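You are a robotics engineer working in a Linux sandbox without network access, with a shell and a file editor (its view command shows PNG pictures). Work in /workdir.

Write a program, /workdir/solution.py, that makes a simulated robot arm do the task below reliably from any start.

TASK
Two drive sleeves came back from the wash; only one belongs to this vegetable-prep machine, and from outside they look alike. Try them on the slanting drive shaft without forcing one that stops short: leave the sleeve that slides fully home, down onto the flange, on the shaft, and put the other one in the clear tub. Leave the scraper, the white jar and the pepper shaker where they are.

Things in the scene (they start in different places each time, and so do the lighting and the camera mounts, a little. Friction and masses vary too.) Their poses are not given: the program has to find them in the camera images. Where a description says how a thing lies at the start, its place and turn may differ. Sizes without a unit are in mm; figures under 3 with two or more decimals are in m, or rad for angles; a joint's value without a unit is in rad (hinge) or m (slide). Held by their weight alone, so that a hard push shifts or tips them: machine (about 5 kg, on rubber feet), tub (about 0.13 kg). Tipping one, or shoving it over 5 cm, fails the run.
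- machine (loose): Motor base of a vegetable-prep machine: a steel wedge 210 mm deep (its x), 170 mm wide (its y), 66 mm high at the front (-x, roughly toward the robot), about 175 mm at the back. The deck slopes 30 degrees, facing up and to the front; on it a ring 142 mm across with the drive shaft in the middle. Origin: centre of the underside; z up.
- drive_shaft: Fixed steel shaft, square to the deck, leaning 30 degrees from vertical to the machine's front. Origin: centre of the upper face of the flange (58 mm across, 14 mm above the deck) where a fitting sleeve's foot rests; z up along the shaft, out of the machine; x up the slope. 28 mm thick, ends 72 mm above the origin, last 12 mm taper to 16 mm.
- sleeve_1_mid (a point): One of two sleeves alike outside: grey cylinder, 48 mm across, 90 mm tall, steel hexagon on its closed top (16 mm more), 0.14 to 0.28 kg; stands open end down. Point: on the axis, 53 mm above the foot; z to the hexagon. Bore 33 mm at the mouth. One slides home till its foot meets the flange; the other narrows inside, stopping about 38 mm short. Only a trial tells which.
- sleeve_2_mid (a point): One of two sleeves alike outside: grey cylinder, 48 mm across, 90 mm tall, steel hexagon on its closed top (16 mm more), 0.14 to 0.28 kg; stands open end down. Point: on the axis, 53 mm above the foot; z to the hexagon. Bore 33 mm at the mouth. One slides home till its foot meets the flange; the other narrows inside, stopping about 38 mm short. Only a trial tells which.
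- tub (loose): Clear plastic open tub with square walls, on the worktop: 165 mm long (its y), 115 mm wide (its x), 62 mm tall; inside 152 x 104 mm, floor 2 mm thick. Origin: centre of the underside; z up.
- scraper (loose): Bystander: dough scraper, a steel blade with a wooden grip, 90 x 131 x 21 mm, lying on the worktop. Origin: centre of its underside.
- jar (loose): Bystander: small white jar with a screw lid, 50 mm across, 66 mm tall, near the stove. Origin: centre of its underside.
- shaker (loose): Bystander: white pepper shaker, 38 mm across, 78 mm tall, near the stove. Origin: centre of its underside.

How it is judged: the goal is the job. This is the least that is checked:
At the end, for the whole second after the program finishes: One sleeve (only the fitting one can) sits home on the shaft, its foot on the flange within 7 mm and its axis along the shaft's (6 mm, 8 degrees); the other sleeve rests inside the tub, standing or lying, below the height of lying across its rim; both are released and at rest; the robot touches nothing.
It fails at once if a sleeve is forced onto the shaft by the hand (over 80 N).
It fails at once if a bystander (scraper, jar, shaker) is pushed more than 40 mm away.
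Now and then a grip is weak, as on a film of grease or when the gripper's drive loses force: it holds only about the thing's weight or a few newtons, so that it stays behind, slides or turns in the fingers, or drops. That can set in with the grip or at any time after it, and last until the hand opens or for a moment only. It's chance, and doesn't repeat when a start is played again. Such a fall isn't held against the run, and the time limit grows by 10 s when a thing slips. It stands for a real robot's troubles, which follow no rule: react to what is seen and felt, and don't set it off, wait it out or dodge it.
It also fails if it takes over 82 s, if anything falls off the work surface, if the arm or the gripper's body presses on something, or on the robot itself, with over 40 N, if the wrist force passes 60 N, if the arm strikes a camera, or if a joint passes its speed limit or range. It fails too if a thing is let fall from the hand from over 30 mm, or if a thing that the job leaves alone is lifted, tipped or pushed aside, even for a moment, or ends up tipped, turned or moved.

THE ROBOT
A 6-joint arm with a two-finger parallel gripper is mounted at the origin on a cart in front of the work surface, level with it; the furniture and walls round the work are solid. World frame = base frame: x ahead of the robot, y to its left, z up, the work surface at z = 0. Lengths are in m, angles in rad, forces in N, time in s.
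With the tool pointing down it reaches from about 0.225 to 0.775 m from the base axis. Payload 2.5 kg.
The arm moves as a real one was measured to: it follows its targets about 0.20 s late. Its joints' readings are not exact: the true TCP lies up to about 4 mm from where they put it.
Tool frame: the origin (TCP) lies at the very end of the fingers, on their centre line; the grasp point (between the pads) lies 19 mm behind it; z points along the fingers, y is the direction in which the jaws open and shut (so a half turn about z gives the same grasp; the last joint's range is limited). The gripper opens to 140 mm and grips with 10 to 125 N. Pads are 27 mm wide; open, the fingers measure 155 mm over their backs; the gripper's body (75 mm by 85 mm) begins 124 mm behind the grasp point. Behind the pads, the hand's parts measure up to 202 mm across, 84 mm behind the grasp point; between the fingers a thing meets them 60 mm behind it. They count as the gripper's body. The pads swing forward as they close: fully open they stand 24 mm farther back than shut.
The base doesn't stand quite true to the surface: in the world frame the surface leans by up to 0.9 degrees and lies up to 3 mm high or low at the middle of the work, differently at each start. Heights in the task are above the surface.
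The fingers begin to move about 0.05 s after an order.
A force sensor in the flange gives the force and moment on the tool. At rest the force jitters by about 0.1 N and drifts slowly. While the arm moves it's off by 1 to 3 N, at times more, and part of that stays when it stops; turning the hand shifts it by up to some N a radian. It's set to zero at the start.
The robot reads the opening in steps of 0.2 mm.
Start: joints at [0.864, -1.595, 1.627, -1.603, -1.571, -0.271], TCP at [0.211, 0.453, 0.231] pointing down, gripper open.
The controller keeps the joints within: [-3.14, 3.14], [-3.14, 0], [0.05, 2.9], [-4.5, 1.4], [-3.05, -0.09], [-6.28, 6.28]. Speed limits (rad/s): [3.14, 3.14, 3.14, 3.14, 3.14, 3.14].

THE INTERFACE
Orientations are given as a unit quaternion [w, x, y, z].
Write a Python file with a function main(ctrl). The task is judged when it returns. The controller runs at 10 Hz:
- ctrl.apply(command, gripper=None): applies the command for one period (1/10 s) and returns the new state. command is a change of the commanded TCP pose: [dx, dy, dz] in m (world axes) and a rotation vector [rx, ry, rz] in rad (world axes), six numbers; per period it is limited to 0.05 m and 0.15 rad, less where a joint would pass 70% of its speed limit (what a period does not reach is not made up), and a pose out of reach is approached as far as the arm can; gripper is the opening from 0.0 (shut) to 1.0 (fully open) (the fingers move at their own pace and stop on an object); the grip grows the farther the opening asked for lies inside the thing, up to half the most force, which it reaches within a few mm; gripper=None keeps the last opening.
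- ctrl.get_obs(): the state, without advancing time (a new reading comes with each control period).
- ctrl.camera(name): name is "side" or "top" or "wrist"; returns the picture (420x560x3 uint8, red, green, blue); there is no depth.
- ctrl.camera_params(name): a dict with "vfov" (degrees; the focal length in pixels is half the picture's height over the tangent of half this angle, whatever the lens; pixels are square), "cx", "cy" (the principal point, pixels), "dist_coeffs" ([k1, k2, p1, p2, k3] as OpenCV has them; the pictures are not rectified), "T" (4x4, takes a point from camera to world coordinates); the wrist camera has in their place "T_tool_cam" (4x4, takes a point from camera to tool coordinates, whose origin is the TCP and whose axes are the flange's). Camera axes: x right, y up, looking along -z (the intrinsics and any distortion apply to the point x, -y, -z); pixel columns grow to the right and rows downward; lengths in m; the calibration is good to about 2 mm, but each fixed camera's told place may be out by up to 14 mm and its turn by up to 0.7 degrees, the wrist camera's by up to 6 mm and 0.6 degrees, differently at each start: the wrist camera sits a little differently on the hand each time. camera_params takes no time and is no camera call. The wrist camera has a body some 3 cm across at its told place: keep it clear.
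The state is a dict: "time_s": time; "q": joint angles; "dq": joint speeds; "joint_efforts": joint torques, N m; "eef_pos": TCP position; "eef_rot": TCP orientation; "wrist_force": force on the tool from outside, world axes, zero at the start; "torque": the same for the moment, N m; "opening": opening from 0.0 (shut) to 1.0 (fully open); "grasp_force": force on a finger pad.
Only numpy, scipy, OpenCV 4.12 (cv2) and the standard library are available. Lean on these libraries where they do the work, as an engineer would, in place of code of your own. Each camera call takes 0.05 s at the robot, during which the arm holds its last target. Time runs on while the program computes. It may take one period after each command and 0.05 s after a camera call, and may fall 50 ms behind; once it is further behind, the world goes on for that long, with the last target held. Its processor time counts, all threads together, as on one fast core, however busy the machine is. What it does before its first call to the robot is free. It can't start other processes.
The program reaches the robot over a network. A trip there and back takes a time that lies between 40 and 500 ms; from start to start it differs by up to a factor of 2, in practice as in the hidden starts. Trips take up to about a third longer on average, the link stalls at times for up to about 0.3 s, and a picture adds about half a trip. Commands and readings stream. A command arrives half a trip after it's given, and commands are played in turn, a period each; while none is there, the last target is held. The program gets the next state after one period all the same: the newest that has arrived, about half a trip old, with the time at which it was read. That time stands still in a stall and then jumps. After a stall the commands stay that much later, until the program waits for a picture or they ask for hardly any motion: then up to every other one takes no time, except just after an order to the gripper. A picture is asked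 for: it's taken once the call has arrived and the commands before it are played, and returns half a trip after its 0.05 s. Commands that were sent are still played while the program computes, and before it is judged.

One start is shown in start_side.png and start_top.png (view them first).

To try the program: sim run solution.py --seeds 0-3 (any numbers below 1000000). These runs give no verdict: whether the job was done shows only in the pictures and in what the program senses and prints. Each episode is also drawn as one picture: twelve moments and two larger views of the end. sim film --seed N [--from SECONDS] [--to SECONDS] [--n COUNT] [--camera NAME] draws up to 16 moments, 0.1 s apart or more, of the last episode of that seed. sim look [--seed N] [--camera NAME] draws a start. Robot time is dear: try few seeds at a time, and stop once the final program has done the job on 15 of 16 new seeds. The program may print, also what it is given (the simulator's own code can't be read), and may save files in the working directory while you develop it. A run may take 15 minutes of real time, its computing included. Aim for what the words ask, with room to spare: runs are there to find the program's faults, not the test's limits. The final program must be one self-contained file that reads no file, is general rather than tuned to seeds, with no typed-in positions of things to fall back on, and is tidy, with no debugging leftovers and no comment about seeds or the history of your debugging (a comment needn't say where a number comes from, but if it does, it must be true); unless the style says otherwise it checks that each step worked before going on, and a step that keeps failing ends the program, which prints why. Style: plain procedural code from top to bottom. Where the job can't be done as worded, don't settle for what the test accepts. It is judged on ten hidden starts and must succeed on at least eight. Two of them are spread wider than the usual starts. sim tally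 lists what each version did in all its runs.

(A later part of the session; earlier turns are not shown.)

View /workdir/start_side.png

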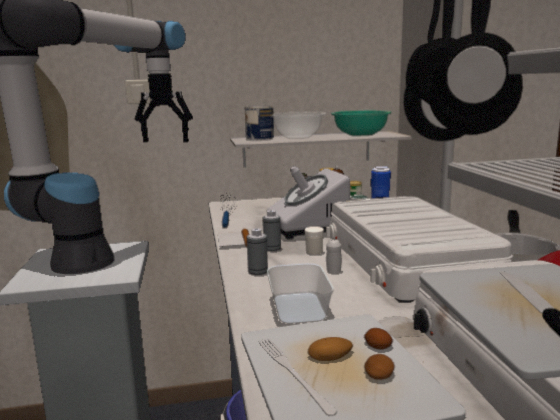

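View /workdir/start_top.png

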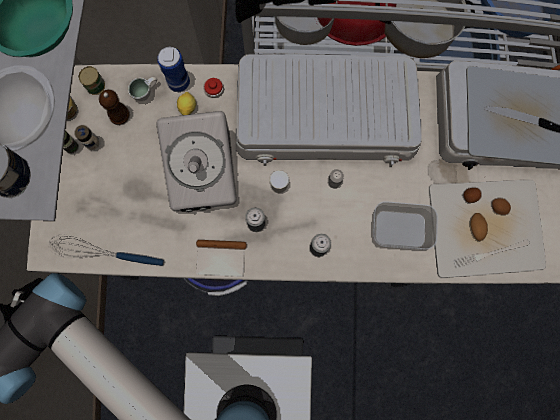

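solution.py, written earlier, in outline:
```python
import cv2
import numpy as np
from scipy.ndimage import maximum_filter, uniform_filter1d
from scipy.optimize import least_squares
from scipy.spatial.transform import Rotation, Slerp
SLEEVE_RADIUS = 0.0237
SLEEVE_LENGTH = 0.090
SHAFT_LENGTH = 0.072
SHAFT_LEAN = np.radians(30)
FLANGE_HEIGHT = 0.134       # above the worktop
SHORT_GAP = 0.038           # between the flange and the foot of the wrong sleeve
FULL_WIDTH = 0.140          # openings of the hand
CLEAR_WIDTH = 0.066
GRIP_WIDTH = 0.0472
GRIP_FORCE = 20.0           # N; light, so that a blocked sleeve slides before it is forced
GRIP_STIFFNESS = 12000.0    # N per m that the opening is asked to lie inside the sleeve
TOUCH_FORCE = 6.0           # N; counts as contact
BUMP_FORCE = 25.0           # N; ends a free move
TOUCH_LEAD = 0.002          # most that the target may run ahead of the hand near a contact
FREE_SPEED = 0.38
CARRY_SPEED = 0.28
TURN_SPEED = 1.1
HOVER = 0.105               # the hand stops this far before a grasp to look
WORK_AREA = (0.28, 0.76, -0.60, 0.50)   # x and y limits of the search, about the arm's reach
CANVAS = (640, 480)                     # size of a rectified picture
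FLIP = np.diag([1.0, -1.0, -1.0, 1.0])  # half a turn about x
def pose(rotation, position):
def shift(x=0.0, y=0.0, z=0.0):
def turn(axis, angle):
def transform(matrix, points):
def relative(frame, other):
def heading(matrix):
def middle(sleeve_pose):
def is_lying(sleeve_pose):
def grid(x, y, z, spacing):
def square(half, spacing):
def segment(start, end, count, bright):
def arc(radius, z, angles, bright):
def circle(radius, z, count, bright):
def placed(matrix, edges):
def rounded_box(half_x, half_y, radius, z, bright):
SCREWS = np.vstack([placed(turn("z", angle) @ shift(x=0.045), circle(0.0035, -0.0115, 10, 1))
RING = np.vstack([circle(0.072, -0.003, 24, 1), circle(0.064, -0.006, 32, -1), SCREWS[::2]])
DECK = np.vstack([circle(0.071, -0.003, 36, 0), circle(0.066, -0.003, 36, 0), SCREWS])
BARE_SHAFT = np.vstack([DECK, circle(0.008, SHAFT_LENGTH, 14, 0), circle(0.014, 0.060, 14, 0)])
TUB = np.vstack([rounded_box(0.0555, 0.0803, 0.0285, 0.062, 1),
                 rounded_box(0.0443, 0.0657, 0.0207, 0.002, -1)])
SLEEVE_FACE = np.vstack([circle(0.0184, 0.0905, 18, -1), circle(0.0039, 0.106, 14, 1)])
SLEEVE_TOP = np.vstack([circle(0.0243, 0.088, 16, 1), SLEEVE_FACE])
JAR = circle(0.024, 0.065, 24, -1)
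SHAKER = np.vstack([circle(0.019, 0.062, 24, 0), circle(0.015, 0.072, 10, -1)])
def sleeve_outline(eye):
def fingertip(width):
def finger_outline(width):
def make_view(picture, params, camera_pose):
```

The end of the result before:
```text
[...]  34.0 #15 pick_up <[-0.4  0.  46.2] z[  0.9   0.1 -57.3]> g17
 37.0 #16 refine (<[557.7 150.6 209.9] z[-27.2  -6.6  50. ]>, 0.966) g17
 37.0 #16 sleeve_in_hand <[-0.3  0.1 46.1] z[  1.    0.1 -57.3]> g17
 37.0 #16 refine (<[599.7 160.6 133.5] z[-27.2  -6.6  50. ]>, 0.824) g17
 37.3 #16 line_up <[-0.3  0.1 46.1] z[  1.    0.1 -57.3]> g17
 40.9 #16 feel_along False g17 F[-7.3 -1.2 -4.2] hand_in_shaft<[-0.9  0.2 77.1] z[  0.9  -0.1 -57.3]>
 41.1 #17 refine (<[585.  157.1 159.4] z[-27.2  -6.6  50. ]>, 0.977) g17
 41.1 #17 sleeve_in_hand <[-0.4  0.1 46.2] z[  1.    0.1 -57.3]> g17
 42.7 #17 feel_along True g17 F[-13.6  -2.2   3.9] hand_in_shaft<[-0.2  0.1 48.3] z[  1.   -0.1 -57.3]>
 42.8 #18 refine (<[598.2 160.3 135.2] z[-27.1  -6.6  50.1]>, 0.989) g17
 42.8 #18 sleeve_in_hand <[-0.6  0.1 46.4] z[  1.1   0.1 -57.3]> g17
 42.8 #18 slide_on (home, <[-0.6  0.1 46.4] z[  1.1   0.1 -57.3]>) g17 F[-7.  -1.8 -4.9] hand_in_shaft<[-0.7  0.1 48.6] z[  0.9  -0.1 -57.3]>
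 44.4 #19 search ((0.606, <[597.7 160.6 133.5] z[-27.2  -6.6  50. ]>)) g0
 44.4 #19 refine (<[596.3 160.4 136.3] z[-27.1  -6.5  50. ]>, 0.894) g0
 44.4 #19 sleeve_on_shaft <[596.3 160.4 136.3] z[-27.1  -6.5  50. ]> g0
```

```bash
cd /workdir; cat > off.py <<'E'
import pickle,glob,numpy as np,cv2
import solution as S
from solution import *
np.set_printoptions(precision=2,suppress=True,linewidth=220)
class Fake:
    def __init__(s,D): s.D=D; s.i=0
    def camera(s,n): return s.D['shots'][s.i][1]
    def get_obs(s): return s.D['shots'][s.i][2]
    def camera_params(s,n): return s.D['par'][n]
def load(f,cal=1):
    D=pickle.load(open(f,'rb')); c=Fake(D); arm={'ctrl':c,'lens':D['par']['wrist']}; c.i=cal; calibrate_wrist_camera(arm)
    def V(i): c.i=i; return look(arm)
    return D,arm,V
def show(view,items,k=3,gam=.7):
    im=cv2.cvtColor(cv2.resize((255*(view['grey']/255)**gam).astype(np.uint8),None,fx=k,fy=k,interpolation=cv2.INTER_CUBIC),cv2.COLOR_GRAY2BGR)
    im[cv2.resize(view['usable'],None,fx=k,fy=k)<.5,0]=120
    for o,w in items:
        for u in project(view,placed(w,visible_edges(view,o,w))[:,:3]): cv2.circle(im,tuple(np.round((u+.5)*k-.5).astype(int)),1+(k>2),(0,255,0),-1)
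    return im
E
cat > t7.py <<'E'
from off import *
def outline(g,eye):
    R=g[0]; d=np.hypot(*eye[:2]); half=np.arccos(.024/d); near=np.linspace(-.85,.85,15)*half; x,y=R*np.cos(half),R*np.sin(half)
    return placed(turn('z',np.arctan2(eye[1],eye[0])),np.vstack([circle(g[1],g[2],36,0),circle(g[3],g[4],28,-1),circle(g[5],.106,20,1),
      segment((x,-y,.088),(x,-y,0),16,1),segment((x,y,0),(x,y,.088),16,1),arc(R,g[6],near,-1),arc(R,g[7],near,1),arc(R,g[8],near,1)]))
def joint(groups,outline,g0,gs):
    n=len(groups); z=np.zeros(6*n+len(g0))
    def W(z,i): return groups[i][1]@pose(Rotation.from_rotvec(z[6*i+3:6*i+6]*[.02,.02,groups[i][2]]),z[6*i:6*i+3]*.01)
    for reach in (3,2,2):
        M=[]
        for i,(views,_,_) in enumerate(groups):
            for v in views:
                eye=transform(np.linalg.inv(W(z,i)),v['eye']); M.append((i,v,eye,nearest_edges(v,placed(W(z,i),outline(g0+z[6*n:]*gs,eye)),reach)))
        def res(z): return np.concatenate([((project(v,transform(W(z,i),outline(g0+z[6*n:]*gs,eye)[:,:3]))-m[0])*m[1]).sum(1)[m[2]] for i,v,eye,m in M]+[z*.3])
        z=least_squares(res,z,loss='cauchy',f_scale=.6,max_nfev=10).x
    return (g0+z[6*n:]*gs)*1000,[W(z,i)[:3,3]*1000 for i in range(n)]
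g0=np.array([.0237,.0232,.089,.0184,.0905,.0039,.0825,.0793,0]); gs=np.array([1,1,1,1,1,1,2,2,2])*1e-3
def grp(V,idx,guess): 
    w,_=refine([V(idx[0])],sleeve_outline,search([V(idx[0])],sleeve_outline,[guess],square(.01,.001),1.5)[0][1],STANDING_SLACK); return ([V(i) for i in idx],w,1e-4)
D,a,V=load('d/p2_272542.pkl'); G=[grp(V,(5,6),shift(.427,-.094,.004))]
print(joint(G,outline,g0,gs))
D,a,V=load('d/r_272542.pkl'); sh=shaft_poses((.573,.214,.139),[.11])[0]
for p in ((9,10),(17,18),(25,26)):
    G.append(grp(V,p,sh)); print(joint(G[-1:],outline,g0,gs))
D,a,V1=load('d/r_279262.pkl'); G.append(grp(V1,(18,19),shaft_poses((.5997,.1609,.1334),[.235])[0])); print(joint(G[-1:],outline,g0,gs))
print(joint(G,outline,g0,gs))
def deck(g,eye):
    return np.vstack([circle(g[0],g[1],48,0),circle(g[2],g[1],48,0),circle(.008,.072,14,0),circle(.014,.06,14,0),circle(.029,0,24,0)]+[placed(turn('z',a)@shift(x=g[3]),circle(g[5],g[4],12,1)) for a in np.radians([0,120,240])])
g0=np.array([.071,-.003,.066,.045,-.0115,.0035]); gs=np.array([1,3,1,1,3,1])*1e-3
G=[]
for f,x in (('272542',(.574,.214,.137,5.2)),('279262',(.6008,.1616,.131,13)),('251597',(.5234,.2247,.1358,-12)),('248645',(.604,.2583,.133,2.4))):
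    D,a,V=load(f'd/p1_{f}.pkl',3); G.append(([V(3),V(4)],shaft_poses(x[:3],[np.radians(x[3])])[0],.03))
D,a,V=load('d/p2_272542.pkl'); G.append(([V(1),V(2),V(3)],G[0][1],.03))
print(joint(G,deck,g0,gs)); print(joint(G[-1:],deck,g0,gs))
E
python3 t7.py
```

```text
(array([23.81, 23.35, 89.47, 18.8 , 90.99,  3.96, 82.3 , 78.59,  5.01]), [array([427.77, -93.38,   3.94])])
(array([24.99, 24.21, 88.16, 19.32, 89.59,  4.05, 81.25, 77.51, -2.95]), [array([571.6 , 214.25, 131.36])])
(array([24.96, 24.22, 88.38, 19.35, 89.82,  4.07, 81.61, 77.66, -2.04]), [array([572.  , 214.28, 131.41])])
(array([24.9 , 24.17, 88.29, 19.34, 89.93,  4.06, 81.43, 77.62, -1.14]), [array([572.18, 214.33, 131.53])])
(array([24.82, 24.19, 87.64, 19.45, 90.15,  4.08, 80.15, 76.23, -6.07]), [array([598.52, 161.44, 124.74])])
(array([24.81, 24.11, 88.16, 19.32, 89.96,  4.05, 81.2 , 77.29, -2.86]), [array([423.96, -93.03,  -0.52]), array([571.64, 214.21, 132.05]), array([571.85, 214.29, 132.03]), array([571.83, 214.36, 131.9 ]), array([598.92, 161.33, 125.32])])
(array([ 71.12,  -2.69,  66.11,  45.1 , -11.48,   3.48]), [array([573.44, 214.28, 138.06]), array([600.  , 161.35, 132.  ]), array([523.66, 224.45, 134.96]), array([603.4 , 258.24, 133.51]), array([573.52, 213.9 , 138.36])])
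(array([ 71.11,  -3.24,  66.09,  45.07, -11.68,   3.48]), [array([573.32, 213.87, 138.75])])
```

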